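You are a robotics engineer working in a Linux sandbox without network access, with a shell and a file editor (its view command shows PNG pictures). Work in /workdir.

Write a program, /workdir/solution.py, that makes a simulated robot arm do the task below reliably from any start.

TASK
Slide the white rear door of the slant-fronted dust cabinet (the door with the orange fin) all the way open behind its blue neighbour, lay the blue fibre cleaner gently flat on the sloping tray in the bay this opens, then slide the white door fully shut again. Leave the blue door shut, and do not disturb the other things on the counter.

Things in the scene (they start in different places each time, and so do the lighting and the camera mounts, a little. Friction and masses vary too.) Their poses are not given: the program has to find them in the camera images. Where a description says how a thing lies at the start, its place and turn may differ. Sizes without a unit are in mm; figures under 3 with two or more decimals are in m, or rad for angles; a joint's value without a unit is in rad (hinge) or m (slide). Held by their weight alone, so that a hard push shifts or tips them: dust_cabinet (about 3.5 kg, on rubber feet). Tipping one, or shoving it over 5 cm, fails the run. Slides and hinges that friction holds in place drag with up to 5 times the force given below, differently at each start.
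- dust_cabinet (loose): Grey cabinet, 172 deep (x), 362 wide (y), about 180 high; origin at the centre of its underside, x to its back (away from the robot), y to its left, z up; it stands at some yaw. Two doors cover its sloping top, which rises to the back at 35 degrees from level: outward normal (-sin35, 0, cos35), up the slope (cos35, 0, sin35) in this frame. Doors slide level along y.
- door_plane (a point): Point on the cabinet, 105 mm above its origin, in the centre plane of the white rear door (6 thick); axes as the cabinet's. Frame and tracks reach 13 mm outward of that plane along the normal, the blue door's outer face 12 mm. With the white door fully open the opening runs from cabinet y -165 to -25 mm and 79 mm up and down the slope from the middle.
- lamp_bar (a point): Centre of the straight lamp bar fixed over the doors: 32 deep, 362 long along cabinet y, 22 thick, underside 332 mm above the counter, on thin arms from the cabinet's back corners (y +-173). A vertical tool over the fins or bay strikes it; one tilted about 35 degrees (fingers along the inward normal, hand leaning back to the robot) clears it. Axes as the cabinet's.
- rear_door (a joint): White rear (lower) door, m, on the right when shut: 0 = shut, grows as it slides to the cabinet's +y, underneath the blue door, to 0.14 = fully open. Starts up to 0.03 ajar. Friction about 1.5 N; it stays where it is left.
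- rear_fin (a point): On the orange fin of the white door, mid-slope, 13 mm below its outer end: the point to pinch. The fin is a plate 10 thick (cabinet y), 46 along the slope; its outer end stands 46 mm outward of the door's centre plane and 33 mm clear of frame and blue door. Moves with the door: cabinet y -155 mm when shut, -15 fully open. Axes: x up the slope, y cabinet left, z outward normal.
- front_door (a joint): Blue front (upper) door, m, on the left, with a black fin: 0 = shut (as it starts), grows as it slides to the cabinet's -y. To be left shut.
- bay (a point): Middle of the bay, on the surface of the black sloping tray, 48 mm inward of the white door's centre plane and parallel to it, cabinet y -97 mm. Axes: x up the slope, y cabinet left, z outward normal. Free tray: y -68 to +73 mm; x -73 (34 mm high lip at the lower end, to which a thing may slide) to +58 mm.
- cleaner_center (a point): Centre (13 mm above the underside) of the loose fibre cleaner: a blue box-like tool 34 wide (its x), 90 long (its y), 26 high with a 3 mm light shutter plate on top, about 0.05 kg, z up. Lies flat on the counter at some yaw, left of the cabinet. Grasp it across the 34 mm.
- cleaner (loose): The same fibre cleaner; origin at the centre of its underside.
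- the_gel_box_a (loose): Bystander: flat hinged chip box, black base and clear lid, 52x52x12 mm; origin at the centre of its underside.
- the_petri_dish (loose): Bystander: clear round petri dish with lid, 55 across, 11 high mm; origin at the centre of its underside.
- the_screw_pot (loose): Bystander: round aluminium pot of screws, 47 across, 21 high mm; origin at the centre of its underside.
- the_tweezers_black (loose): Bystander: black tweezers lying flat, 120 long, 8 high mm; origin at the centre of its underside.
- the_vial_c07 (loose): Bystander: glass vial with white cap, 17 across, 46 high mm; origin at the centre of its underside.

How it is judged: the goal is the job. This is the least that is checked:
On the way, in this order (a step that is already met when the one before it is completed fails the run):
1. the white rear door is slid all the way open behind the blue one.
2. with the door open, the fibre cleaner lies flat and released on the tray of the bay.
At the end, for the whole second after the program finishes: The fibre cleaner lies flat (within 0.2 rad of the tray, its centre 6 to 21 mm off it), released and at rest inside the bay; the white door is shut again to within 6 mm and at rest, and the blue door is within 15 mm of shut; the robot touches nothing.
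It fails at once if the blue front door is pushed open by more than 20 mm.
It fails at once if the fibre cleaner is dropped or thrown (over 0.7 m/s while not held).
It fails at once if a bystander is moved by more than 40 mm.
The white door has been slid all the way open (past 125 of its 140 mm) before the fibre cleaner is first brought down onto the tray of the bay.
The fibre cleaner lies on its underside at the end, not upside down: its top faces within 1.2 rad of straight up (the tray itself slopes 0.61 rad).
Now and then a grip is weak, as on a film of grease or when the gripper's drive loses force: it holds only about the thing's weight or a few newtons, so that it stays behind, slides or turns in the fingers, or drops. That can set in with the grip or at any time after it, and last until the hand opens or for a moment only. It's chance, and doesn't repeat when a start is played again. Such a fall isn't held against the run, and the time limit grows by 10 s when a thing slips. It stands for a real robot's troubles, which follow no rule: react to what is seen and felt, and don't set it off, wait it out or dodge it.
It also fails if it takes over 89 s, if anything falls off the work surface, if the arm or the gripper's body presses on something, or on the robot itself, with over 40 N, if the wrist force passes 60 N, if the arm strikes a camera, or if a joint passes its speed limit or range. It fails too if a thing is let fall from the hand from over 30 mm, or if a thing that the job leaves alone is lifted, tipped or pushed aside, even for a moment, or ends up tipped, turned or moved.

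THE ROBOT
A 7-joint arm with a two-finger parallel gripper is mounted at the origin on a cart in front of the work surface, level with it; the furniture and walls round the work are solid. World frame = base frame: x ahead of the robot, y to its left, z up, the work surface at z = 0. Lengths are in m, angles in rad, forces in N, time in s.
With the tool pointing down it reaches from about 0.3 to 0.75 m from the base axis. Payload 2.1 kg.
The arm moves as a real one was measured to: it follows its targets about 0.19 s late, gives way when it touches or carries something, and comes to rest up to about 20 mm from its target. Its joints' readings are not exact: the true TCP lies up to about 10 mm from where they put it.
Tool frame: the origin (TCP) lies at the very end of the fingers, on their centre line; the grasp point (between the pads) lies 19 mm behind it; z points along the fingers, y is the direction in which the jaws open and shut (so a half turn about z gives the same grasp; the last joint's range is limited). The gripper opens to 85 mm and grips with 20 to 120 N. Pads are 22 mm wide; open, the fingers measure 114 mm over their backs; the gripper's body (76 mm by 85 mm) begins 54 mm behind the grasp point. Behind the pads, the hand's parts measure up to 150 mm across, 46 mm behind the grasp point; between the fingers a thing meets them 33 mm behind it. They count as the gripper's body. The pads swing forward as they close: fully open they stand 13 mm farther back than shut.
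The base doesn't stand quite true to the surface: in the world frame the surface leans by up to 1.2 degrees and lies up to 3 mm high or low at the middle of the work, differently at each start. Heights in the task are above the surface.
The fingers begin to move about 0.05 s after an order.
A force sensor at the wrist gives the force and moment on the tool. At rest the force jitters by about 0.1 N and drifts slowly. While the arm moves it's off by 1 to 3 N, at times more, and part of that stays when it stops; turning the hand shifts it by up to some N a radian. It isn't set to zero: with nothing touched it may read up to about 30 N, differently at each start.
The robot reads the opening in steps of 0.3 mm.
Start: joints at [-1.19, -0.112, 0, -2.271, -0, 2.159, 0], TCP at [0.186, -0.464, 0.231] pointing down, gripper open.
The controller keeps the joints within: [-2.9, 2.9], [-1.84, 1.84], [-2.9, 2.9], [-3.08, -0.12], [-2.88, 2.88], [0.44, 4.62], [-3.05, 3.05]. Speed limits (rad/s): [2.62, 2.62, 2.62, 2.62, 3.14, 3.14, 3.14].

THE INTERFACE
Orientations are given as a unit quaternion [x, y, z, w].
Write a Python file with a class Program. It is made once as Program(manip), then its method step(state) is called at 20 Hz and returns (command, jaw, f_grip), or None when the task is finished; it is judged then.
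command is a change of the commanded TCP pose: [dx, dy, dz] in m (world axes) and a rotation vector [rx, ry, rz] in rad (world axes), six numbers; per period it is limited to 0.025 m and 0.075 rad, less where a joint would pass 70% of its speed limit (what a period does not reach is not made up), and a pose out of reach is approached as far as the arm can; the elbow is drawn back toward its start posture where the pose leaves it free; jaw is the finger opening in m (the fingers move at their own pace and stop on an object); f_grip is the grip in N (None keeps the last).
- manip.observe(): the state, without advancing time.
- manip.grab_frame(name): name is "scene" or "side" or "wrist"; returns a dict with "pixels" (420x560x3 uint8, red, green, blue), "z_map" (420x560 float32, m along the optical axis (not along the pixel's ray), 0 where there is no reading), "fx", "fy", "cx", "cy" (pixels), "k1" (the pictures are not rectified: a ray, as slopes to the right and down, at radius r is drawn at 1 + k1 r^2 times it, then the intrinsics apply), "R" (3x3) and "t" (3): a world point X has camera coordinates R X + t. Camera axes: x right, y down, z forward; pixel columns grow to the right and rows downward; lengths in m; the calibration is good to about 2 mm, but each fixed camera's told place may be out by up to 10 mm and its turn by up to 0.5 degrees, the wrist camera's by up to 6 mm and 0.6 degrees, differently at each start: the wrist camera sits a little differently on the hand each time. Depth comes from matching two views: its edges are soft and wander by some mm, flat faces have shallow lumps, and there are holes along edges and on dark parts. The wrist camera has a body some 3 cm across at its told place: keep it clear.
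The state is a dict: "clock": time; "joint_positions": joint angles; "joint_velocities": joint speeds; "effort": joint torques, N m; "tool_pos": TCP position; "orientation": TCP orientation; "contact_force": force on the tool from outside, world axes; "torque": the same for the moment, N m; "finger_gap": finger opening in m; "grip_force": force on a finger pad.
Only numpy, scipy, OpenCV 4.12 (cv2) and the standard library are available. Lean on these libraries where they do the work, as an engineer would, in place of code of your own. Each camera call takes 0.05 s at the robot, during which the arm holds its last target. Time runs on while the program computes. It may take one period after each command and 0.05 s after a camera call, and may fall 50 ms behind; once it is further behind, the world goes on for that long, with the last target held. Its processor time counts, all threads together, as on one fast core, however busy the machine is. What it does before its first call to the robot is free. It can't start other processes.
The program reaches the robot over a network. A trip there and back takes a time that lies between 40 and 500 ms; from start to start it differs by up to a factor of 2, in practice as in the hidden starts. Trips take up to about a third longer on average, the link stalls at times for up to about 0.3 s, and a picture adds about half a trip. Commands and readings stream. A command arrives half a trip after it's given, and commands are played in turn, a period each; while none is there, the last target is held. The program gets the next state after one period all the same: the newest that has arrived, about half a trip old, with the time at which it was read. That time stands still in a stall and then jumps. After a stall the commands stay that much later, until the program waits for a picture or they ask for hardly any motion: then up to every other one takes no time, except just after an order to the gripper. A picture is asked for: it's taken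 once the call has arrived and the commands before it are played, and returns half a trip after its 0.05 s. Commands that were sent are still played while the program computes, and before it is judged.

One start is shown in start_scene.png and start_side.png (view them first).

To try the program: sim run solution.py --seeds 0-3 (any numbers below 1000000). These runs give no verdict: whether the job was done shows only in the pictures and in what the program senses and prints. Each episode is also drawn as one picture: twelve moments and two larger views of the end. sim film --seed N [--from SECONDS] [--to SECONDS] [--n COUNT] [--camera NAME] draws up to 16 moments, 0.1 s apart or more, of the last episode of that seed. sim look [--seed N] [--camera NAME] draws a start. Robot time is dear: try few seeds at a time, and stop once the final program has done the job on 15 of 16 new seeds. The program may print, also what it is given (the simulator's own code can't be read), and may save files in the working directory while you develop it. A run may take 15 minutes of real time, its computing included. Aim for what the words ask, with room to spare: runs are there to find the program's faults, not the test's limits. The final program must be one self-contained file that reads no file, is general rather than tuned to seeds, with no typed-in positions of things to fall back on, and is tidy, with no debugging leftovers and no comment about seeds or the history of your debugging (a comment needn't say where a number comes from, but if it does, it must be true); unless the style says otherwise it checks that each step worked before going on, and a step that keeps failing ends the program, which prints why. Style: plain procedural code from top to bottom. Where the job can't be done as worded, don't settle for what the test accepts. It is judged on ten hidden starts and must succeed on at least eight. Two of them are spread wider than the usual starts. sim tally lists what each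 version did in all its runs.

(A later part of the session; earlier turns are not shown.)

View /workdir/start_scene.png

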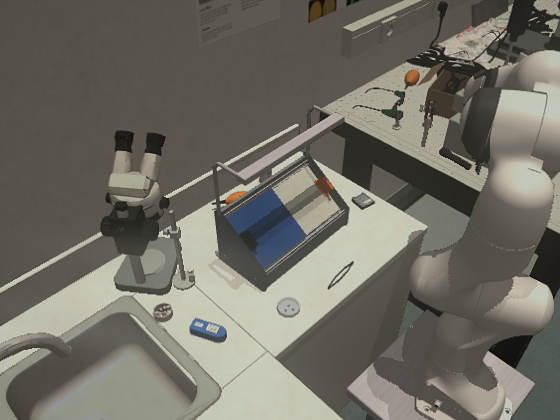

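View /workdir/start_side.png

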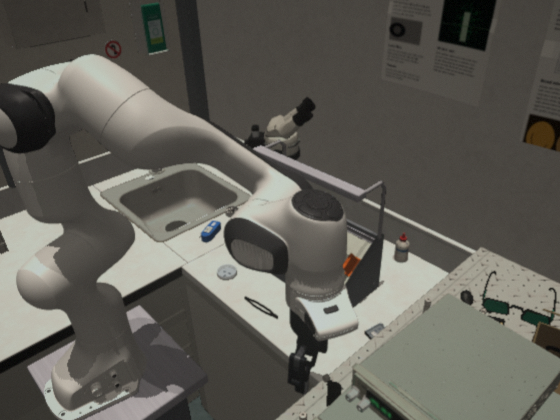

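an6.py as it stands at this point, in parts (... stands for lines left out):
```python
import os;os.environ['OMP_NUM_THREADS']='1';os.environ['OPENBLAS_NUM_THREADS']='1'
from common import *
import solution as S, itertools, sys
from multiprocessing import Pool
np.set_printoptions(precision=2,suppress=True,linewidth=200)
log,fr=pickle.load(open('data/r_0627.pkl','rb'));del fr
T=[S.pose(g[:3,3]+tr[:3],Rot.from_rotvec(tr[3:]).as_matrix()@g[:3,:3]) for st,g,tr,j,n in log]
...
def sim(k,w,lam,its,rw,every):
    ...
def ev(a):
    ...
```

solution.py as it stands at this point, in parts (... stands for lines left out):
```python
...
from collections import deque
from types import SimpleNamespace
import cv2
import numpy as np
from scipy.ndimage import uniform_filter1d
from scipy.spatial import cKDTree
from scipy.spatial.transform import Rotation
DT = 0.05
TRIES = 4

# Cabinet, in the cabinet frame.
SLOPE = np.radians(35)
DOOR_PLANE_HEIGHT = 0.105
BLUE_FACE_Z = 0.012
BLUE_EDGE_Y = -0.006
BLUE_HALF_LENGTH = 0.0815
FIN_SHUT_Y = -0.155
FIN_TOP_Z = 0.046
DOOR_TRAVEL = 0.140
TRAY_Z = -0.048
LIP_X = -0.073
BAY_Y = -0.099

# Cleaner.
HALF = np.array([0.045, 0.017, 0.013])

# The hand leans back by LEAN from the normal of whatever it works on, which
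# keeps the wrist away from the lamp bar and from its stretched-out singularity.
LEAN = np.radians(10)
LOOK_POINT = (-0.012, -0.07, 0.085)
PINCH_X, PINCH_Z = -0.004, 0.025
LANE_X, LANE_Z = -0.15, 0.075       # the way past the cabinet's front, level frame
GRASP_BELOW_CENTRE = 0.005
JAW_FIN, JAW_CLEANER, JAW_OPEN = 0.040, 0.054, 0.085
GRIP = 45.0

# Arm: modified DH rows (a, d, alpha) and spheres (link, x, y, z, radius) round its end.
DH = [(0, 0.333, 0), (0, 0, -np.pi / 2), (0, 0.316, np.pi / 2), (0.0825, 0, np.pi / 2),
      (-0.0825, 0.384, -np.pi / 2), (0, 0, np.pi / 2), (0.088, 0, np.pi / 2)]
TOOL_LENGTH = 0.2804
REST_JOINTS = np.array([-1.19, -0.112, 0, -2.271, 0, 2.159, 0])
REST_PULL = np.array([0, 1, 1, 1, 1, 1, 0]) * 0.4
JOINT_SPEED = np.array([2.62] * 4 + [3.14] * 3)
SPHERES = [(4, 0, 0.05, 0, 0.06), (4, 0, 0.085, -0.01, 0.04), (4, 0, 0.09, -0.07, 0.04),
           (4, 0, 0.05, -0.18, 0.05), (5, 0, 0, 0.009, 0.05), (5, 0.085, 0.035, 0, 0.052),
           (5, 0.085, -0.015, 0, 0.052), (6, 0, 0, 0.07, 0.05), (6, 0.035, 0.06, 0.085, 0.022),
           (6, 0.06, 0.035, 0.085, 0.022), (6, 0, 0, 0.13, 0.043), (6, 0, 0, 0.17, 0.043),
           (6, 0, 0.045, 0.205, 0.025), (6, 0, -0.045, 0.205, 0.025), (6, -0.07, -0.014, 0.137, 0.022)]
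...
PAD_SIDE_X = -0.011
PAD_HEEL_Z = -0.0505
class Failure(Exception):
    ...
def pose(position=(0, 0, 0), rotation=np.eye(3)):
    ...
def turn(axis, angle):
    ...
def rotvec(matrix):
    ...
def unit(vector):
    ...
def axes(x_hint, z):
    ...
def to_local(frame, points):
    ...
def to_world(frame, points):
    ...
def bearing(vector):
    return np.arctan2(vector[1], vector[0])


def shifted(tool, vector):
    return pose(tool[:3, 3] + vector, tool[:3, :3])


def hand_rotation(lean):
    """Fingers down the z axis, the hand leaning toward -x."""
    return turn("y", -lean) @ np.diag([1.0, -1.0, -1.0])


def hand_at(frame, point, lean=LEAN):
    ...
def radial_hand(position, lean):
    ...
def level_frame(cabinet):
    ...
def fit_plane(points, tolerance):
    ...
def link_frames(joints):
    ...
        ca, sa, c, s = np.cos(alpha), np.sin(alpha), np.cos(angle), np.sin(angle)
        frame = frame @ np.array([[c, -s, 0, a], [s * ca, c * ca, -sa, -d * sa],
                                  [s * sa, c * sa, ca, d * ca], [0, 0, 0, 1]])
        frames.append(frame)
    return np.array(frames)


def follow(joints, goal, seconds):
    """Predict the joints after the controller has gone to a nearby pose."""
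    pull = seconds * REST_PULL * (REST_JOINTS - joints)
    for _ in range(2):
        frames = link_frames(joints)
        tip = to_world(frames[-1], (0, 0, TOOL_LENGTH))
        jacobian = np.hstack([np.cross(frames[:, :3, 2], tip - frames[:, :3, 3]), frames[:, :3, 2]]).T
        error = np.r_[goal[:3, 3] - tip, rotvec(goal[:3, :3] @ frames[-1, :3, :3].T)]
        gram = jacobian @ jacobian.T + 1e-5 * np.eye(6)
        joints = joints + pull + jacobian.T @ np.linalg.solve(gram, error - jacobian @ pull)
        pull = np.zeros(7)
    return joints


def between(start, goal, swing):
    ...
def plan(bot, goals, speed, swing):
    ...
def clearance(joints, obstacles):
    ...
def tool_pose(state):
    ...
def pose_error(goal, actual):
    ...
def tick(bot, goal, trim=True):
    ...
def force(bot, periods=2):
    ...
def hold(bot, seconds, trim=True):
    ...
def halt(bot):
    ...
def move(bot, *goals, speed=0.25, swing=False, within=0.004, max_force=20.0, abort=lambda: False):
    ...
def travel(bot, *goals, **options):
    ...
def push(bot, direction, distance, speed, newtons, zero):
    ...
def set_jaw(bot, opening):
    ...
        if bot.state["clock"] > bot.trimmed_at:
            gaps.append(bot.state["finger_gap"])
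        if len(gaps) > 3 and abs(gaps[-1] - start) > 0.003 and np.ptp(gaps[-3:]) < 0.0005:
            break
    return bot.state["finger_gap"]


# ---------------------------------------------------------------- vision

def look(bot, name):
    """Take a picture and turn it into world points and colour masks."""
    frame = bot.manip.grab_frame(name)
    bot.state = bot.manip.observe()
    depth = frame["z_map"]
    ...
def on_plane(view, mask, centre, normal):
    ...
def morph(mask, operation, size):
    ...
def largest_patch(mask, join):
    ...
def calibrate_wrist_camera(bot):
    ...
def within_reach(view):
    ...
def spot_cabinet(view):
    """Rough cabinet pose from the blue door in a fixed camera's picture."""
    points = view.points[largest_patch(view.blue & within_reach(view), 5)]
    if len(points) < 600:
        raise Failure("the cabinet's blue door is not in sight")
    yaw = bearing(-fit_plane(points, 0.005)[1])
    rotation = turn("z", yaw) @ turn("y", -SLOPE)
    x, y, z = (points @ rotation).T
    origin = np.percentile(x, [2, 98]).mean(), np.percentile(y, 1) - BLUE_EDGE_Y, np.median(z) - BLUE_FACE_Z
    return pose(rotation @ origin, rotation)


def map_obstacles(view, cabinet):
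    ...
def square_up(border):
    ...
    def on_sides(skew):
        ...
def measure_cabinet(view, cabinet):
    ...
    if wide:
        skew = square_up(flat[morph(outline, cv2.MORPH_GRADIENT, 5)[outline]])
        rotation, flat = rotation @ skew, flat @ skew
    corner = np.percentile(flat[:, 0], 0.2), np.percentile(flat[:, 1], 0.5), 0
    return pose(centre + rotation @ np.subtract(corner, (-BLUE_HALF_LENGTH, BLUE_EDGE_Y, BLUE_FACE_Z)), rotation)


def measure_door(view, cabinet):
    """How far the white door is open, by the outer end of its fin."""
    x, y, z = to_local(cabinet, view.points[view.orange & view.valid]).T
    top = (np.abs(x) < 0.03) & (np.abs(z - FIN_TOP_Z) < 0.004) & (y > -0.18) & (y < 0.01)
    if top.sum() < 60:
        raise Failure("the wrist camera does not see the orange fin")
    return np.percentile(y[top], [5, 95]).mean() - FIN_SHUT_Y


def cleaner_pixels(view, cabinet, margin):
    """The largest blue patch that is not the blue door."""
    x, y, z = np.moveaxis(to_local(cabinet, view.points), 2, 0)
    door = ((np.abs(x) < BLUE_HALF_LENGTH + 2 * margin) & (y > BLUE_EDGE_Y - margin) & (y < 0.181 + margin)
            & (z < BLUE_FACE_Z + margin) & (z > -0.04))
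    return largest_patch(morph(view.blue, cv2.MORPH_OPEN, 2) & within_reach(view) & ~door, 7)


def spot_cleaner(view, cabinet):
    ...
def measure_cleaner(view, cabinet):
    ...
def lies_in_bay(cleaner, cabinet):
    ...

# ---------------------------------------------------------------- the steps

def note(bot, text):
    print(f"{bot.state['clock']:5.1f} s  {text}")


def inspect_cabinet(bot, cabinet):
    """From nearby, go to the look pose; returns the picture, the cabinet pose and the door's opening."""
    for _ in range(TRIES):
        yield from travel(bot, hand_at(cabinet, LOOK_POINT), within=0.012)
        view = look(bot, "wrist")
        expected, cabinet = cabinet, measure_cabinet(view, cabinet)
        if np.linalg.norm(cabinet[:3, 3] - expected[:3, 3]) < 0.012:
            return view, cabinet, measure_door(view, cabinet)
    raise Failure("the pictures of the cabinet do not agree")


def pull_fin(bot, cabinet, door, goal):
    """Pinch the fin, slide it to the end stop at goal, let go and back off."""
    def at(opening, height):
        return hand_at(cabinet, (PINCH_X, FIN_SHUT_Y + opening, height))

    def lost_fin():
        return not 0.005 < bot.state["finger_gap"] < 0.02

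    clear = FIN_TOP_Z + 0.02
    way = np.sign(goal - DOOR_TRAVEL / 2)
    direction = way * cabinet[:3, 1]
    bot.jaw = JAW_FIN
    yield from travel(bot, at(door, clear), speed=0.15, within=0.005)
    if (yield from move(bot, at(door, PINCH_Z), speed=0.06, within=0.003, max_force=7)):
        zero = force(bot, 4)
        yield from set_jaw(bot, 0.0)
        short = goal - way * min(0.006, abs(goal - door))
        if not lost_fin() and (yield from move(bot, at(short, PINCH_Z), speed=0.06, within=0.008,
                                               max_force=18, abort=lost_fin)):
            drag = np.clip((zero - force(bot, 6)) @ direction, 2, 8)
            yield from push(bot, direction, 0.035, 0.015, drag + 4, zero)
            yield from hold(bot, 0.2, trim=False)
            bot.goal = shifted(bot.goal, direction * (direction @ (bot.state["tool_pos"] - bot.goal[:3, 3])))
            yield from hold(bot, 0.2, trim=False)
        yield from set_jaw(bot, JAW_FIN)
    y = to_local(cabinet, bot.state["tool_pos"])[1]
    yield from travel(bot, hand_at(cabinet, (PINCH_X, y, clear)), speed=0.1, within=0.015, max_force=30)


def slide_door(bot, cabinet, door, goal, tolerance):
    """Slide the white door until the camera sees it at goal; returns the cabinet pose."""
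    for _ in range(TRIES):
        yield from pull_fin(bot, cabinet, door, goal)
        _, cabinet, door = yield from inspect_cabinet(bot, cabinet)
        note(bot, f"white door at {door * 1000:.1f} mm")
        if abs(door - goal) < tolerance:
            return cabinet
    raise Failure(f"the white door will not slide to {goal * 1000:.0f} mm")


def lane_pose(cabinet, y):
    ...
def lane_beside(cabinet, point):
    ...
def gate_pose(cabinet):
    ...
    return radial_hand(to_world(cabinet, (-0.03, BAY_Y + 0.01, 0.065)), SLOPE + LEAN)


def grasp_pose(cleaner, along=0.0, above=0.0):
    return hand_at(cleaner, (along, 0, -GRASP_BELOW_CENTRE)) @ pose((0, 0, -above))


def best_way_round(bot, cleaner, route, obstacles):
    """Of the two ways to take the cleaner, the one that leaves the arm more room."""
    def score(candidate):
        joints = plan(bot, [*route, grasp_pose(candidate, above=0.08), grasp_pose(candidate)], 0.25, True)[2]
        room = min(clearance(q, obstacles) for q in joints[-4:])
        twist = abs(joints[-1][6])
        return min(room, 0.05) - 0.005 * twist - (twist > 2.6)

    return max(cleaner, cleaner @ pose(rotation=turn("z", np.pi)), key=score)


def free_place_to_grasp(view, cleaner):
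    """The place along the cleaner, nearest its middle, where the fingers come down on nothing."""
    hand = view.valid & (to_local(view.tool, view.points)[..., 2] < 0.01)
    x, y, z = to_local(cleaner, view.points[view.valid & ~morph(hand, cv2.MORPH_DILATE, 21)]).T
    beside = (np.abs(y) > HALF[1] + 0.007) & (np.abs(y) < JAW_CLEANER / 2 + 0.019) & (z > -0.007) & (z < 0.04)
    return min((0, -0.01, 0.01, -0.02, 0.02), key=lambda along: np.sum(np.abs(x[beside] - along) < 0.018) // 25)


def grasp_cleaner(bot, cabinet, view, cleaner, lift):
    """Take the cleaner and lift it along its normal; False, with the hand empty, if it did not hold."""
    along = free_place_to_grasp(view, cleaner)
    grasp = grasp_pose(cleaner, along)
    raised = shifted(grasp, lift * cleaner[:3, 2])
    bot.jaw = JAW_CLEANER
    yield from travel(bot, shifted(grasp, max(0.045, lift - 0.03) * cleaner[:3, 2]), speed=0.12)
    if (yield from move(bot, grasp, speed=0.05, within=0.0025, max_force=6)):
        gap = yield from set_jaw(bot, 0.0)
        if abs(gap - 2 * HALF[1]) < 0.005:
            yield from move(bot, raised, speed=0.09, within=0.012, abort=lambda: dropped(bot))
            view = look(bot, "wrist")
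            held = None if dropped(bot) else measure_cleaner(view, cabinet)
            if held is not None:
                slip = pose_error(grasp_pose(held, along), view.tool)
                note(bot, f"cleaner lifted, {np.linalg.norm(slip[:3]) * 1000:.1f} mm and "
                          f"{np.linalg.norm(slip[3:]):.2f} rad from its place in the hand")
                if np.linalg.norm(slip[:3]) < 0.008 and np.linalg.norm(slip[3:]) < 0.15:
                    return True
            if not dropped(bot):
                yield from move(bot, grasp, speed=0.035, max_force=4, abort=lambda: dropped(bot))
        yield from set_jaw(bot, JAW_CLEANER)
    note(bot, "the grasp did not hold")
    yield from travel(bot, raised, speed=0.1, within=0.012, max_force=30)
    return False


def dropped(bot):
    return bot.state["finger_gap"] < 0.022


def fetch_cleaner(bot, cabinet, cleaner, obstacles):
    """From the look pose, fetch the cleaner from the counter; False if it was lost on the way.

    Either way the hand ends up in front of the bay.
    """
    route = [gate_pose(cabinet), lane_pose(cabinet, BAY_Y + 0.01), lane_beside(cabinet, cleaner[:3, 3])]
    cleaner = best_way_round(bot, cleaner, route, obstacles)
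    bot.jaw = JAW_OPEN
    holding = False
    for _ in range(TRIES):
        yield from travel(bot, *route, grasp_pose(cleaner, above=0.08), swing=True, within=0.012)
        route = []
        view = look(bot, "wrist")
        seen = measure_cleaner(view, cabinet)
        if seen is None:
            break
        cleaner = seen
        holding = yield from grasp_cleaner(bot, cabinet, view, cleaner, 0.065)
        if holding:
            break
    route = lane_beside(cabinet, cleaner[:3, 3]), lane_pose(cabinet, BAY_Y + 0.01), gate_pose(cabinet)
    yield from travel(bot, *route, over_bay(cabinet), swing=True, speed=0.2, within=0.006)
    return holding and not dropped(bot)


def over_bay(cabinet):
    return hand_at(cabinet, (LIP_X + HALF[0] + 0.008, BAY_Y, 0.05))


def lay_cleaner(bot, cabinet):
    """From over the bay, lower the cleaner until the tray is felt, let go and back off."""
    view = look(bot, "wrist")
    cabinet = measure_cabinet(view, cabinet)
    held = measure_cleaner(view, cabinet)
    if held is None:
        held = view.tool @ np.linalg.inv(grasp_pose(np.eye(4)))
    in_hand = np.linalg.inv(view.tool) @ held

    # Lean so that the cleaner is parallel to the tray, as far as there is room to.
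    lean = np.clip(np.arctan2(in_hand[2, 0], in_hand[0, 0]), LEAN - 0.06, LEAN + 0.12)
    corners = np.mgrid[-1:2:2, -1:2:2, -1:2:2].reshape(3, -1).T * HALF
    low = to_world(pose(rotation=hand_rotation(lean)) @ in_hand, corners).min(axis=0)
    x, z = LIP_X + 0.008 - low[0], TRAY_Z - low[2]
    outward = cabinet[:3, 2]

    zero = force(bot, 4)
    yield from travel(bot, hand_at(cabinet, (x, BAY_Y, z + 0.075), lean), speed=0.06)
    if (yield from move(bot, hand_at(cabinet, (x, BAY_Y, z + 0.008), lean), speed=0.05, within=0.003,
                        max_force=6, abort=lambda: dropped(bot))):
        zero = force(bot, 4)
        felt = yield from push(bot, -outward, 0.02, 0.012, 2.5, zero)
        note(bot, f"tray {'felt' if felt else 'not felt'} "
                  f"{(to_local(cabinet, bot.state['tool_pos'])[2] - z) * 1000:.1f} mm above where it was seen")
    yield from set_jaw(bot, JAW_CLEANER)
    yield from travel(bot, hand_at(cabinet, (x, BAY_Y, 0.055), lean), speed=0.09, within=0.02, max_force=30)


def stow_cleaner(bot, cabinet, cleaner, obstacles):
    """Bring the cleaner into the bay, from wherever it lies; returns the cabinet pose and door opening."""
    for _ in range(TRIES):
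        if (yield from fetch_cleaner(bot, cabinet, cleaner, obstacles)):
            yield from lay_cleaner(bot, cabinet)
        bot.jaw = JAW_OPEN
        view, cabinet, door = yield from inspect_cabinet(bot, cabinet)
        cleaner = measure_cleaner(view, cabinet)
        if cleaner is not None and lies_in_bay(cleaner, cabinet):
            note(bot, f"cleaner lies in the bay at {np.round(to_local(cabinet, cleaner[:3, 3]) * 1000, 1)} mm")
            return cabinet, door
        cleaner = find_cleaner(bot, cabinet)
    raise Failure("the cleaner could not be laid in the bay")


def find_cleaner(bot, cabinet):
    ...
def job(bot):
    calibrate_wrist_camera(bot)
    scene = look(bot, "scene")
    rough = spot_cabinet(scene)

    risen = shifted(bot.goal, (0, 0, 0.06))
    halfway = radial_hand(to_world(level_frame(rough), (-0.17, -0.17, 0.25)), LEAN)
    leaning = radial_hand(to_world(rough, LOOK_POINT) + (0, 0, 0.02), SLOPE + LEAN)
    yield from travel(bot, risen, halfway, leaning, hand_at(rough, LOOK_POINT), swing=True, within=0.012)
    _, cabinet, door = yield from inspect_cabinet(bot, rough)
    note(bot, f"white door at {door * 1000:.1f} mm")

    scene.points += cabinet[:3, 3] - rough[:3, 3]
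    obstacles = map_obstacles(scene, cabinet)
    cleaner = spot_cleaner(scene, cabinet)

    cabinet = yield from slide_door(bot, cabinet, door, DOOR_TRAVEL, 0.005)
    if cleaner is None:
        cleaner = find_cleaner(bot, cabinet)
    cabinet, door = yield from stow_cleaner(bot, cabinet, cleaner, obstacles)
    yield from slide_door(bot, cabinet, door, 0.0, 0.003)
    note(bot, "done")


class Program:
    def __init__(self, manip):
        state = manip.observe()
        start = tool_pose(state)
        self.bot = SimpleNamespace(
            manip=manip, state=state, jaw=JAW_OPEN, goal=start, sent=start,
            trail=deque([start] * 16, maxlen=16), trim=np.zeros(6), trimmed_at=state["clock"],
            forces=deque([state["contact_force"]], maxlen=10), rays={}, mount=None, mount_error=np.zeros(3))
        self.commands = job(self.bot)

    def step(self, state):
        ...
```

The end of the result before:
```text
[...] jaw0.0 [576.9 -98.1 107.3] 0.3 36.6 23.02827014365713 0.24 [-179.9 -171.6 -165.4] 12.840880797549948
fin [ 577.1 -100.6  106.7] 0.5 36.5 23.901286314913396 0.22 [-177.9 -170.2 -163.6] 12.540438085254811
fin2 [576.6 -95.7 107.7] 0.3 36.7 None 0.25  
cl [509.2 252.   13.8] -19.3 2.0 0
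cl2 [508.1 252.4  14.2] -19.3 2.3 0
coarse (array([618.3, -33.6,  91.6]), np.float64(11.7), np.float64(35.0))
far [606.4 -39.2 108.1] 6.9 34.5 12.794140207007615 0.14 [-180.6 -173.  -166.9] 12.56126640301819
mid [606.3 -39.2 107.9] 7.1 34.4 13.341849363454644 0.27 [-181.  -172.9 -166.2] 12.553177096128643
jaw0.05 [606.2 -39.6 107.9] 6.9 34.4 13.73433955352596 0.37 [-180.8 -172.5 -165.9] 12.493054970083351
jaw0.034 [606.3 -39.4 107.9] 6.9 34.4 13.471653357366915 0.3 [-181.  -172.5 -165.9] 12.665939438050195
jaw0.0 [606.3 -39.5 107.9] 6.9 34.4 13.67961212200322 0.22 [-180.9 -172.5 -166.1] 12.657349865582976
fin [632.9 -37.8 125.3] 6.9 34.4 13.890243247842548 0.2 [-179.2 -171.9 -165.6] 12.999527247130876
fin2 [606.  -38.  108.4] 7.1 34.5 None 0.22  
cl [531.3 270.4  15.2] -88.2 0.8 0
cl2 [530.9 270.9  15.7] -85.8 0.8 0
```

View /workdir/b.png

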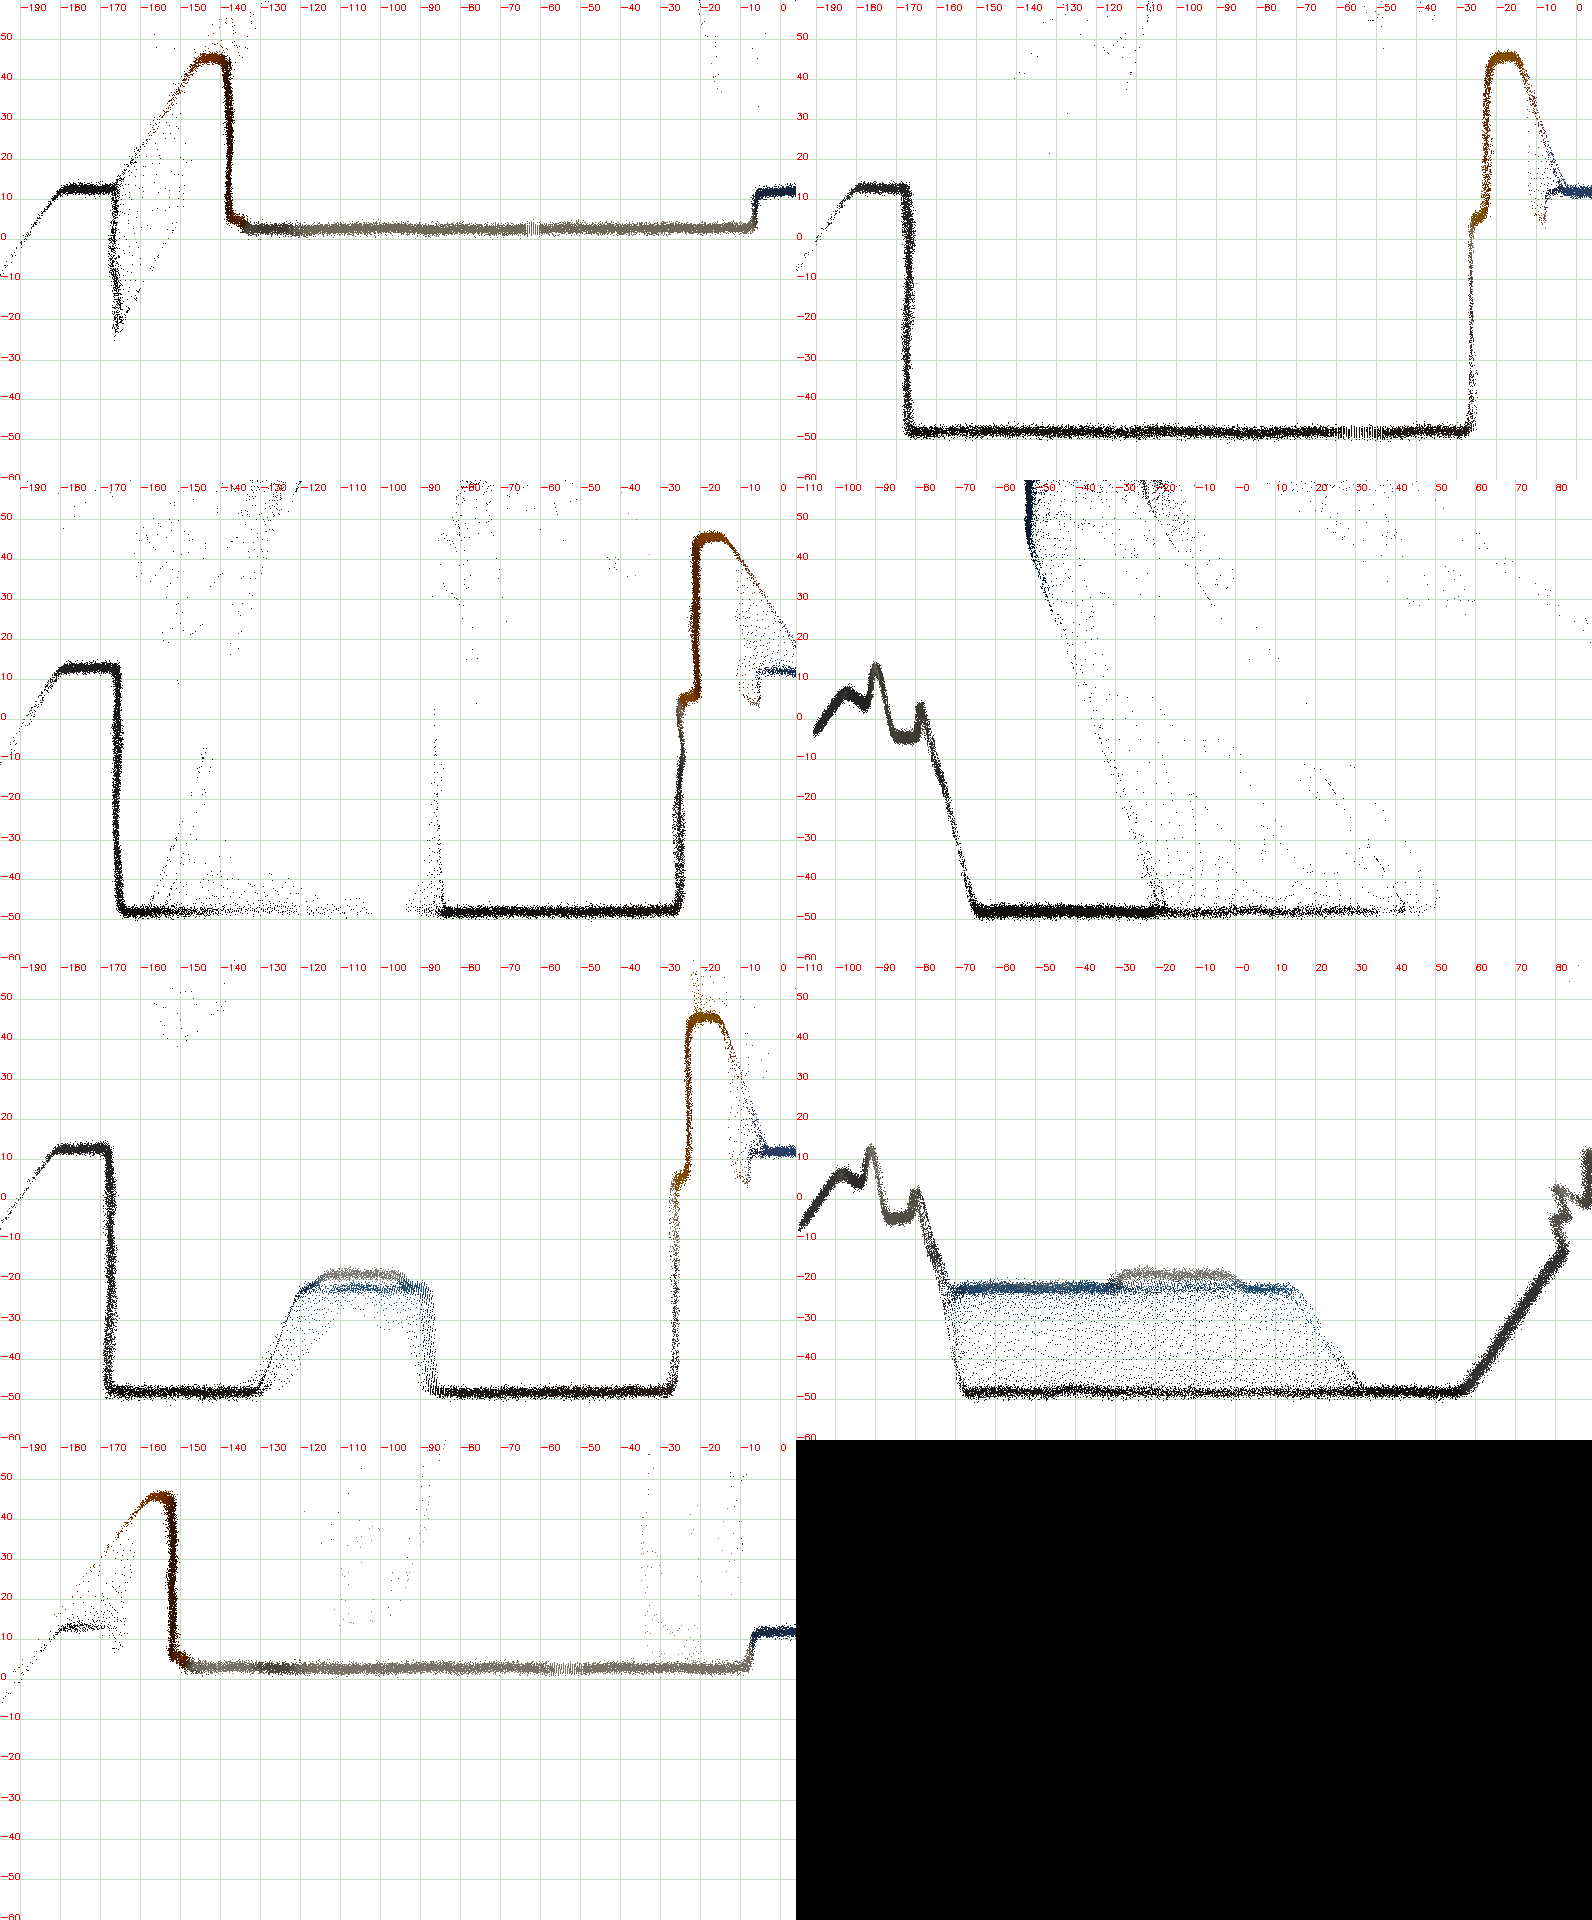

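```bash
cd /workdir; python3 - <<'E'
s=open('solution.py').read()
s=s.replace('BLUE_EDGE_Y = -0.006','BLUE_EDGE_Y = -0.0045').replace('BAY_Y = -0.099','BAY_Y = -0.097')
s=s.replace('''JAW_FIN, JAW_CLEANER, JAW_OPEN = 0.040, 0.054, 0.085
GRIP = 45.0
''','''JAW_FIN, JAW_CLEANER, JAW_IN_BAY, JAW_OPEN = 0.038, 0.054, 0.047, 0.085
GRIP_FIN, GRIP_CLEANER = 25.0, 45.0
''')
s=s.replace('''LOOK_POINT = (-0.012, -0.07, 0.085)''','''DOOR_LEAN = np.radians(10)
LOOK_POINT = (-0.012, -0.07, 0.085)''')
s=s.replace('REST_PULL = np.array([0, 1, 1, 1, 1, 1, 0]) * 0.4','REST_PULL = np.array([0, 1, 1, 1, 1, 1, 0]) * 0.04\nJOINT_RANGE = np.array([[-2.9, -1.84, -2.9, -3.08, -2.88, 0.44, -3.05], [2.9, 1.84, 2.9, -0.12, 2.88, 4.62, 3.05]])')
a=s.index('def follow(');b=s.index('# ---------------------------------------------------------------- vision')
s=s[:a]+'''def kinematics(joints):
    """The tool pose, the Jacobian and its damped inverse."""
    frames = link_frames(joints)
    tool = frames[-1] @ pose((0, 0, TOOL_LENGTH))
    jacobian = np.hstack([np.cross(frames[:, :3, 2], tool[:3, 3] - frames[:, :3, 3]), frames[:, :3, 2]]).T
    return tool, jacobian, jacobian.T @ np.linalg.inv(jacobian @ jacobian.T + 1e-4 * np.eye(6))


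def follow(joints, goal, periods=1):
    """Predict the joints after the controller has gone to a nearby pose."""
    pull = periods * REST_PULL * (REST_JOINTS - joints)
    for _ in range(3):
        tool, jacobian, inverse = kinematics(joints)
        free = np.linalg.svd(jacobian)[2][6]
        joints = np.clip(joints + inverse @ pose_error(goal, tool) + free * (free @ pull), *JOINT_RANGE)
        pull = np.zeros(7)
    return joints


def clearance(joints, obstacles):
    frames = link_frames(joints)
    centres = [to_world(frames[sphere[0]], sphere[1:4]) for sphere in SPHERES]
    return np.min(obstacles.query(centres)[0] - [sphere[4] for sphere in SPHERES])


# ---------------------------------------------------------------- motion

def tool_pose(state):
    return pose(state["tool_pos"], Rotation.from_quat(state["orientation"]).as_matrix())


def between(start, goal, swing):
    """Closely spaced poses from start to goal: straight, or swinging round the base."""
    first, last = (bearing(start[:3, 3]), bearing(goal[:3, 3])) if swing else (0, 0)
    a, b = pose(rotation=turn("z", -first)) @ start, pose(rotation=turn("z", -last)) @ goal
    change = pose_error(b, a)
    count = 1 + int(max(np.linalg.norm(goal[:3, 3] - start[:3, 3]) / 0.03, np.linalg.norm(change[3:]) / 0.1))
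    return [pose(rotation=turn("z", first + u * (last - first))) @ displaced(a, u * change)
            for u in np.arange(1, count + 1) / count]


def smooth_path(start, goals, speed, swing):
    """One pose per period from start through the goals, with the corners rounded."""
    poses = [start]
    for goal in goals:
        poses += between(poses[-1], goal, swing)
    steps = np.array([pose_error(b, a) for a, b in zip(poses, poses[1:])])
    seconds = np.maximum(np.linalg.norm(steps[:, :3], axis=1) / speed, np.linalg.norm(steps[:, 3:], axis=1) / TURN_RATE)
    times = np.r_[0, np.cumsum(seconds + 1e-4)]
    blend = 7 if speed > 0.1 else 3
    clock = np.arange(-(blend // 2), times[-1] / DT + blend // 2 + 1) * DT
    path = np.column_stack([np.interp(clock, times, entry) for entry in np.reshape(poses, (-1, 16)).T])
    return uniform_filter1d(path, blend, axis=0, mode="nearest").reshape(-1, 4, 4)


def trim_to_path(bot):
    """Trim out the arm's sag and friction.

    The readings are late, so they are compared with the nearest of the goals
    that were given about that long ago.
    """
    past, actual = np.array(bot.trail)[:-6], tool_pose(bot.state)
    errors = np.hstack([past[:, :3, 3] - actual[:3, 3], rotvec(past[:, :3, :3] @ actual[:3, :3].T)])
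    error = errors[np.linalg.norm(errors * [1, 1, 1, 0.2, 0.2, 0.2], axis=1).argmin()]
    most = np.repeat([0.015, 0.08], 3)
    bot.trim = bot.trim + 1.3 * DT * np.clip(error, -most, most)


def tick(bot, goal, trim=False):
    """Command one period toward goal; returns the share of the way that the speed limits allowed."""
    bot.goal = goal
    bot.trail.append(goal)
    if trim and bot.fresh:
        trim_to_path(bot)
    command = pose_error(displaced(goal, bot.trim), bot.sent)
    joint_share = np.max(np.abs(kinematics(bot.joints)[2] @ command) / (JOINT_SPEED * DT))
    share = 1 / max(1, np.linalg.norm(command[:3]) / 0.024, np.linalg.norm(command[3:]) / 0.072, joint_share / 0.45)
    bot.sent = displaced(bot.sent, share * command)
    bot.joints = follow(bot.joints, bot.sent)
    clock = bot.state["clock"]
    yield share * command, bot.jaw, bot.grip
    bot.fresh = bot.state["clock"] > clock
    bot.forces.append(bot.state["contact_force"])
    return share


def force(bot, periods=2):
    return np.mean(list(bot.forces)[-periods:], axis=0)


def hold(bot, seconds):
    for _ in range(round(seconds / DT)):
        yield from tick(bot, bot.goal)


def relax(bot):
    """Make the place where the arm was last seen its goal."""
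    bot.goal = pose(bot.state["tool_pos"], bot.goal[:3, :3])
    bot.trail.extend([bot.goal] * bot.trail.maxlen)


def move(bot, *goals, speed=0.25, swing=False, within=0.004, max_force=20.0, abort=lambda: False):
    """Go through the goals and settle at the last; False if a knock or abort() cut that short."""
    path = smooth_path(bot.goal, goals, speed, swing)
    last, zero = len(path) - 1, force(bot, 5)
    progress = 1.0
    while progress < last + 40:
        index, part = divmod(min(progress, last), 1)
        goal = (1 - part) * path[int(index)] + part * path[min(int(index) + 1, last)]
        goal[:3, :3] = Rotation.from_matrix(goal[:3, :3]).as_matrix()
        progress += max((yield from tick(bot, goal, trim=True)), 0.1)
        if np.linalg.norm(force(bot) - zero) > max_force or abort():
            relax(bot)
            yield from hold(bot, 0.4)
            return False
        error = pose_error(goal, tool_pose(bot.state))
        if progress > last + 1 and np.linalg.norm(error[:3]) < within and np.linalg.norm(error[3:]) < 0.015 + 4 * within:
            break
    return True


def travel(bot, *goals, **options):
    """A move through free space, where any knock ends the job."""
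    if not (yield from move(bot, *goals, **options)):
        raise Failure("the arm ran into something")


def lower_until_felt(bot, direction, distance):
    """Creep along direction until the tool is resisted; False if it never is."""
    start, zero = bot.goal, force(bot, 4)
    for along in np.minimum(np.arange(0, distance + 0.005, 0.012 * DT), distance):
        yield from tick(bot, shifted(start, along * direction))
        if (zero - force(bot)) @ direction > 2.2:
            bot.goal = shifted(bot.goal, -min(along, 0.005) * direction)
            return True
    return False


def set_jaw(bot, opening, grip=None):
    """Order the fingers and wait until they have stopped."""
    bot.jaw, bot.grip = opening, grip or bot.grip
    gaps, start = [], bot.state["finger_gap"]
    for _ in range(24):
        yield from tick(bot, bot.goal)
        if bot.fresh:
            gaps.append(bot.state["finger_gap"])
        if len(gaps) > 3 and abs(gaps[-1] - start) > 0.003 and np.ptp(gaps[-3:]) < 0.0005:
            break
    return bot.state["finger_gap"]


'''+s[b:]
s=s.replace('''def hand_rotation(lean):''','''def displaced(tool, change):
    return pose(tool[:3, 3] + change[:3], Rotation.from_rotvec(change[3:]).as_matrix() @ tool[:3, :3])


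def pose_error(goal, actual):
    return np.r_[goal[:3, 3] - actual[:3, 3], rotvec(goal[:3, :3] @ actual[:3, :3].T)]


def hand_rotation(lean):''')
s=s.replace('TRIES = 4\n','TRIES = 4\nTURN_RATE = 1.1\n')
s=s.replace('''    return pose(rotation @ origin, rotation)
''','''    return pose(rotation @ origin, rotation)
''')
a=s.index('def measure_door');b=s.index('def cleaner_pixels')
s=s[:a]+'''def measure_door(view, cabinet):
    """How far the white door is open, by the face of its fin that is turned to the camera."""
    x, y, z = to_local(cabinet, view.points[view.orange & view.valid]).T
    y = y[(np.abs(x) < 0.03) & (z > 0.025) & (z < FIN_TOP_Z + 0.003) & (y > -0.18) & (y < 0.01)]
    if len(y) < 60:
        raise Failure("the wrist camera does not see the orange fin")
    away = np.sign(np.median(y) - to_local(cabinet, view.camera[:3, 3])[1])
    return away * (np.percentile(away * y, 20) + FIN_THICKNESS / 2) - FIN_SHUT_Y


'''+s[b:]
s=s.replace('FIN_TOP_Z = 0.046\n','FIN_TOP_Z = 0.046\nFIN_THICKNESS = 0.010\n')
a=s.index('def pull_fin');b=s.index('def slide_door')
s=s[:a]+'''def drag_to_stop(bot, direction, distance, zero):
    """Drag the pinched fin until the end stop, about distance away, is felt, or the fin is lost.

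    Across the track the hand gives way, so that it does not shove the cabinet.
    """
    start, trim = bot.state["tool_pos"], bot.trim
    commanded, drags = 0.0, []
    while commanded < distance + 0.04 and abs(bot.state["finger_gap"] - FIN_THICKNESS) < 0.006:
        step = DT * np.clip(4 * (distance - commanded), 0.02, min(0.075, 0.02 + 4 * commanded))
        load = force(bot) - zero
        drag = -load @ direction
        give = 0.0015 * DT * bot.fresh * (load + drag * direction)
        commanded += step
        yield from tick(bot, shifted(bot.goal, step * direction + give))
        left = distance - (bot.state["tool_pos"] - start) @ direction
        if 0.005 < left < distance - 0.003:
            drags.append(drag)
        usual = np.median(drags[-12:]) if drags else 7.5
        if drag > 14 or (left < 0.005 and drag > usual + 2):
            break
    relax(bot)
    yield from hold(bot, 0.1)


def pull_fin(bot, cabinet, door, goal):
    """Pinch the fin, slide it to the end stop at goal, let go and back off."""
    def at(y, z):
        return hand_at(cabinet, (PINCH_X, y, z), DOOR_LEAN)

    clear = FIN_TOP_Z + 0.018
    bot.jaw = JAW_FIN
    yield from travel(bot, at(FIN_SHUT_Y + door, clear), speed=0.15, within=0.006)
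    if (yield from move(bot, at(FIN_SHUT_Y + door, PINCH_Z), speed=0.06, within=0.004, max_force=7)):
        zero = force(bot, 4)
        yield from set_jaw(bot, 0.0, GRIP_FIN)
        yield from drag_to_stop(bot, np.sign(goal - DOOR_TRAVEL / 2) * cabinet[:3, 1], abs(goal - door), zero)
        yield from set_jaw(bot, JAW_FIN)
    y = to_local(cabinet, bot.goal[:3, 3])[1]
    yield from travel(bot, at(y, clear + 0.005), speed=0.1, within=0.025, max_force=30)


'''+s[b:]
s=s.replace("    start, trim = bot.state[\"tool_pos\"], bot.trim\n","    start = bot.state[\"tool_pos\"]\n")
a=s.index('def best_way_round');b=s.index('def free_place')
s=s[:a]+'''def best_way_round(bot, cleaner, route, obstacles):
    """Of the two ways to take the cleaner, the one that leaves the arm more room."""
    def score(candidate):
        joints, room = bot.joints, []
        for goal in smooth_path(bot.goal, [*route, grasp_pose(candidate, above=0.08), grasp_pose(candidate)], 0.5, True):
            joints = follow(joints, goal, 2)
            room.append(clearance(joints, obstacles))
        twist = abs(joints[6])
        return min(*room[-12:], 0.05) - 0.005 * twist - (twist > 2.6)

    return max(cleaner, cleaner @ pose(rotation=turn("z", np.pi)), key=score)


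'''+s[b:]
s=s.replace("gap = yield from set_jaw(bot, 0.0)","gap = yield from set_jaw(bot, 0.0, GRIP_CLEANER)")
s=s.replace('''    zero = force(bot, 4)
    yield from travel(bot, hand_at(cabinet, (x, BAY_Y, z + 0.075), lean), speed=0.06)
''','''    yield from travel(bot, hand_at(cabinet, (x, BAY_Y, z + 0.075), lean), speed=0.06, within=0.006)
''').replace('''        zero = force(bot, 4)
        felt = yield from push(bot, -outward, 0.02, 0.012, 2.5, zero)
''','''        felt = yield from lower_until_felt(bot, -outward, 0.02)
''').replace('''    yield from set_jaw(bot, JAW_CLEANER)
    yield from travel(bot, hand_at(cabinet, (x, BAY_Y, 0.055)''','''    yield from set_jaw(bot, JAW_IN_BAY)
    yield from travel(bot, hand_at(cabinet, (x, BAY_Y, 0.055)''')
s=s.replace("hand_at(cabinet, LOOK_POINT)","hand_at(cabinet, LOOK_POINT, DOOR_LEAN)")
a=s.index('    risen = ');b=s.index('    _, cabinet, door = yield from inspect_cabinet(bot, rough)')
s=s[:a]+'''    rough[2, 3] = DOOR_PLANE_HEIGHT
    risen = shifted(bot.goal, (0, 0, 0.06))
    halfway = radial_hand(to_world(level_frame(rough), (-0.17, -0.17, 0.25)), LEAN)
    leaning = radial_hand(to_world(rough, LOOK_POINT) + (0, 0, 0.02), SLOPE + DOOR_LEAN)
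    yield from travel(bot, risen, halfway, leaning, hand_at(rough, LOOK_POINT, DOOR_LEAN), swing=True, within=0.02)
'''+s[b:]
s=s.replace("    rough = spot_cabinet(scene)\n\n    rough[2, 3] = DOOR_PLANE_HEIGHT\n","    seen_at = spot_cabinet(scene)\n    rough = pose((*seen_at[:2, 3], DOOR_PLANE_HEIGHT), seen_at[:3, :3])\n\n").replace("cabinet[:3, 3] - rough[:3, 3]","cabinet[:3, 3] - seen_at[:3, 3]")
s=s.replace('''jaw=JAW_OPEN, goal=start, sent=start,
            trail=deque([start] * 16, maxlen=16), trim=np.zeros(6), trimmed_at=state["clock"],''','''fresh=True, jaw=JAW_OPEN, grip=GRIP_FIN,
            goal=start, sent=start, joints=state["joint_positions"],
            trail=deque([start] * 16, maxlen=16), trim=np.zeros(6),''')
open('solution.py','w').write(s)
E
cat > mock.py <<'E'
import os;os.environ['OMP_NUM_THREADS']='1';os.environ['OPENBLAS_NUM_THREADS']='1'
import numpy as np,sys,solution as S,common as K,time
from types import SimpleNamespace as NS
from scipy.spatial.transform import Rotation as Rot
from multiprocessing import Pool
np.set_printoptions(precision=2,suppress=True,linewidth=220)
def run(a):
    seed,over=a
    for k,v in over.items(): setattr(S,k,v)
    S.hand_at.__defaults__=(S.LEAN,)
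    g=np.random.default_rng(seed);yaw=np.radians(g.uniform(-16,16));cy=g.uniform(-.11,-.025)
    cab=S.pose((g.uniform(.555,.65),cy,.105),S.turn('z',yaw)@S.turn('y',-S.SLOPE));lev=S.level_frame(cab)
    cl=S.pose((g.uniform(.4,.57),g.uniform(max(.22,cy+.3),.32),.013),S.turn('z',g.uniform(-3,3)))
    W=NS(q=K.Q0.copy(),qa=K.Q0.copy(),ql=K.Q0.copy(),t=0,hist=[],cq=[],door=g.uniform(0,.03),gap=.085,F=np.zeros(3),held=None,cl=cl,lost=0,k=g.uniform(.034,.046),jaw=.085)
    def state():
        p,R,_=K.tcp(W.qa);return dict(clock=W.t,joint_positions=W.qa.copy(),tool_pos=p,orientation=Rot.from_matrix(R).as_quat(),contact_force=W.F.copy(),finger_gap=W.gap,grip_force=0.)
    hy=np.array([.006,.006,.006,.008,.018,.018,.018]);sag=np.array([0,.005,0,-.005,0,0,0]);rec=[]
    def adv(c):
        if c is not None:
            p,R,_=K.tcp(W.q);p=p+c[0][:3];R=Rot.from_rotvec(c[0][3:]).as_matrix()@R;q=W.q
            for i in range(4):
                pp,RR,J=K.tcp(q);dq=J.T@np.linalg.solve(J@J.T+1e-4*np.eye(6),np.r_[p-pp,Rot.from_matrix(R@RR.T).as_rotvec()])
                if i==0:dq=dq+(np.eye(7)-np.linalg.pinv(J)@J)@(W.k*K.W17*(K.Q0-q))
                q=np.clip(q+dq,K.LO,K.HI)
            f=max(1,np.max(np.abs(q-W.q)/(.7*K.VM*.05)));W.lost+=(1-1/f)*np.linalg.norm(c[0]*[1,1,1,.2,.2,.2]);W.q=W.q+(q-W.q)/f;W.jaw=c[1]
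        W.cq.append((W.q,W.jaw));q,jaw=W.cq[max(0,len(W.cq)-5)];W.ql=W.ql+.4*(q+sag-W.ql);W.qa=np.clip(W.qa,W.ql-hy,W.ql+hy);W.t+=.05
        p,R,_=K.tcp(W.qa);T=S.pose(p,R);l=S.to_local(cab,p);W.F=np.zeros(3)
        atfin=abs(l[1]+.155-W.door)<.03 and 0<l[2]<.045 and abs(l[0])<.03;atcl=np.linalg.norm(p-W.cl[:3,3])<.02
        W.gap=max(W.gap+np.clip(jaw-W.gap,-.007,.007),.0092 if atfin else .0335 if atcl else 0)
        if atfin and W.gap<.01:
            d=l[1]+.155;W.door=np.clip(d,0,.14);W.F=cab[:3,1]*(W.door-d)*1000
        if atcl and W.gap<.034:
            if W.held is None:W.held=np.linalg.inv(T)@W.cl
            W.cl=T@W.held;z=S.to_local(cab,W.cl[:3,3])
            if abs(z[0])<.07 and abs(z[1]+.1)<.05:W.F=cab[:3,2]*max(0,-.035-z[2])*1000
        else:W.held=None
        W.hist.append(state());return W.hist[max(0,len(W.hist)-3)]
    class M:
        def observe(s):return W.hist[-1] if W.hist else state()
    def look(bot,n):
        for _ in range(7):adv(None)
        bot.state=W.hist[-1];return NS(tool=S.tool_pose(bot.state),points=np.zeros(3))
    S.look=look;S.calibrate_wrist_camera=lambda b:look(b,0);S.spot_cabinet=lambda v:S.shifted(cab,np.r_[g.normal(0,.008,2),0]);S.measure_cabinet=lambda v,c:cab;S.measure_door=lambda v,c:W.door
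    S.spot_cleaner=lambda v,c:W.cl;S.measure_cleaner=lambda v,c:W.cl if W.cl[:3,0]@v.tool[:3,0]>0 else W.cl@S.pose(rotation=S.turn('z',np.pi));S.free_place_to_grasp=lambda v,c:0;S.lies_in_bay=lambda a,b:True
    lamp=S.to_world(lev,np.mgrid[-0.046:-0.014:3j,-0.181:0.181:37j,0.332:0.354:2j].reshape(3,-1).T)
    mic=np.mgrid[.66:.7:2j,.21:.36:8j,.15:.27:7j].reshape(3,-1).T;obs=S.cKDTree(np.vstack([lamp,mic]));S.map_obstacles=lambda v,c:obs
    msgs=[];S.note=lambda b,t:msgs.append(t)
    P=S.Program(M());st=state();out={}
    while W.t<120:
        c=P.step(st)
        if c is None:break
        st=adv(c);gg=P.commands;names=[]
        while gg is not None and gg.gi_frame is not None: names.append(gg.gi_code.co_name);gg=gg.gi_yieldfrom
        n=[x for x in names if x in('job','pull_fin','inspect_cabinet','fetch_cleaner','grasp_cleaner','lay_cleaner')][-1]
        if n=='fetch_cleaner' and W.held is not None:n='carry'
        if n in('pull_fin','inspect_cabinet') and W.cl is not cl:n+='2'
        tr=np.array(P.bot.trail)[:,:3,3];seg=np.concatenate([tr[:-1]+u*(tr[1:]-tr[:-1]) for u in(0,.25,.5,.75)]);dev=np.linalg.norm(seg-st['tool_pos'],axis=1).min()
        corners=S.to_world(W.cl,np.mgrid[-1:2,-1:2:2,-1:2:2].reshape(3,-1).T*S.HALF);L=S.to_local(lev,corners);Z=S.to_local(cab,corners)
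        dc=np.max([-.086-L[:,0],L[:,1]-.181,Z[:,2]-.013],axis=0).min() if n=='carry' else 1
        o=out.setdefault(n,[0,9,9,0,9,0,9]);o[0]+=.05;o[1]=min(o[1],S.clearance(W.qa,obs));o[2]=min(o[2],np.minimum(W.q-K.LO,K.HI-W.q).min());o[3]=max(o[3],dev);o[4]=min(o[4],dc);o[5]=max(o[5],abs(W.q[2]));o[6]=min(o[6],L[:,2].min() if n=='carry' else 1)
    return dict(out=out,t=W.t,lost=W.lost,msg=msgs[-1],desc=(seed,cab[:2,3],round(np.degrees(yaw)),cl[:2,3]),n=len(msgs))
def mc(over,N=32):
    r=Pool(4).map(run,[(s,over) for s in range(N)]);print({k:np.round(v,3).tolist() for k,v in over.items()},'time',np.percentile([x['t'] for x in r],[50,90,100]),'lost mm',np.percentile([x['lost']*1e3 for x in r],[50,90,100]),[(x['msg'],x['desc']) for x in r if x['msg']!='done'])
    for n in r[0]['out']:
        a=np.array([x['out'][n] for x in r if n in x['out']]);P=np.percentile
        print('  ',n.ljust(17),'t',P(a[:,0],[50,100]),'clear',P(a[:,1],[0,10]*1)*1e3,'lim',P(a[:,2],[0,10]),'dev',P(a[:,3],[50,100])*1e3,'q3',P(a[:,5],[50,100]),*(('cl',P(a[:,4],[0,10])*1e3,a[:,6].min().round(3)) if n=='carry' else ()))
    return r
if __name__=='__main__':
    for a in sys.argv[1:]:
        l,d=map(float,a.split(','));mc(dict(LEAN=np.radians(l),DOOR_LEAN=np.radians(d)))
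E
time python3 mock.py 10,10 14,18 6,5
```

```text
{'LEAN': 0.175, 'DOOR_LEAN': 0.175} time [45.85 50.04 52.25] lost mm [  3.7   79.92 226.03] []
   job               t [3.77 4.6 ] clear [43.02 48.92] lim [0.15 0.2 ] dev [ 9.63 13.62] q3 [0.64 1.34]
   inspect_cabinet   t [1.3  1.95] clear [60.46 62.12] lim [0.16 0.22] dev [13.26 15.27] q3 [0.5  1.33]
   pull_fin          t [7.9  8.85] clear [39.11 43.63] lim [0.16 0.23] dev [14.05 16.32] q3 [0.4  1.26]
   fetch_cleaner     t [4.15 6.8 ] clear [-34.56  37.74] lim [0.17 0.19] dev [ 9.21 44.96] q3 [0.55 1.27]
   grasp_cleaner     t [4.6 6.7] clear [25.74 75.91] lim [0.44 0.52] dev [13.87 16.46] q3 [0.13 0.96]
   carry             t [4.82 7.5 ] clear [-35.05  44.39] lim [0.   0.07] dev [ 9.59 83.29] q3 [0.75 1.41] cl [-7.81 -4.93] 0.053
   lay_cleaner       t [5.82 8.25] clear [14.7  60.79] lim [0.23 0.28] dev [13.15 48.98] q3 [0.96 1.4 ]
   inspect_cabinet2  t [1.65 1.75] clear [64.36 64.91] lim [0.17 0.23] dev [11.84 15.33] q3 [1.18 1.56]
   pull_fin2         t [7.9  8.95] clear [37.96 41.12] lim [0.17 0.22] dev [14.17 18.66] q3 [1.11 1.55]
{'LEAN': 0.244, 'DOOR_LEAN': 0.314} time [45.35 48.86 51.15] lost mm [  2.27  70.17 183.26] []
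   job               t [3.47 4.9 ] clear [51.05 57.19] lim [0.03 0.1 ] dev [ 9.71 14.11] q3 [0.4  1.33]
   inspect_cabinet   t [1.3  1.95] clear [85.02 85.58] lim [0.14 0.19] dev [11.54 14.95] q3 [0.32 1.28]
   pull_fin          t [7.82 8.9 ] clear [72.68 72.76] lim [0.15 0.21] dev [13.59 15.23] q3 [0.37 1.26]
   fetch_cleaner     t [4.07 6.35] clear [-14.88  50.35] lim [0.03 0.16] dev [ 8.97 51.37] q3 [0.48 1.17]
   grasp_cleaner     t [4.57 5.75] clear [49.34 78.19] lim [0.45 0.47] dev [14.29 17.98] q3 [0.18 0.94]
   carry             t [4.87 7.4 ] clear [-14.56  51.17] lim [0. 0.] dev [10.11 29.69] q3 [0.62 1.47] cl [-6.93 -5.02] 0.055
   lay_cleaner       t [6.22 7.35] clear [74.34 75.65] lim [0.18 0.24] dev [12.68 15.22] q3 [0.86 1.43]
   inspect_cabinet2  t [1.7 1.9] clear [85.52 85.76] lim [0.14 0.19] dev [11.42 13.85] q3 [0.92 1.62]
   pull_fin2         t [7.22 8.4 ] clear [66.24 69.25] lim [0.08 0.15] dev [13.93 15.07] q3 [0.92 1.61]
{'LEAN': 0.105, 'DOOR_LEAN': 0.087} time [45.85 47.43 48.2 ] lost mm [  2.95  70.14 114.6 ] []
   job               t [3.87 4.2 ] clear [36.08 39.88] lim [0.19 0.24] dev [10.95 13.16] q3 [0.9  1.62]
   inspect_cabinet   t [1.28 2.1 ] clear [45.27 45.88] lim [0.19 0.25] dev [13.46 15.35] q3 [1.02 1.81]
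   pull_fin          t [7.7 8.4] clear [19.53 23.16] lim [0.19 0.25] dev [14.25 15.64] q3 [1.01 2.16]
   fetch_cleaner     t [4.2 5.4] clear [33.3  35.17] lim [0.   0.21] dev [10.59 53.58] q3 [0.76 2.9 ]
   grasp_cleaner     t [4.55 7.  ] clear [40.94 73.25] lim [0.22 0.55] dev [12.19 32.85] q3 [0.15 2.12]
   carry             t [5.05 6.3 ] clear [39.08 40.12] lim [0.2  0.22] dev [10.38 34.94] q3 [1.01 2.48] cl [-4.9 -4.3] 0.06
   lay_cleaner       t [6.05 7.35] clear [ 8.52 46.8 ] lim [0.25 0.32] dev [13.2  15.71] q3 [1.12 1.95]
   inspect_cabinet2  t [1.6  1.75] clear [47.02 48.48] lim [0.14 0.28] dev [11.83 16.12] q3 [1.4  1.79]
   pull_fin2         t [7.8 9.2] clear [17.99 22.64] lim [0.21 0.28] dev [13.96 17.5 ] q3 [1.34 1.89]

real	4m43.524s
user	15m27.409s
sys	0m1.406s
```

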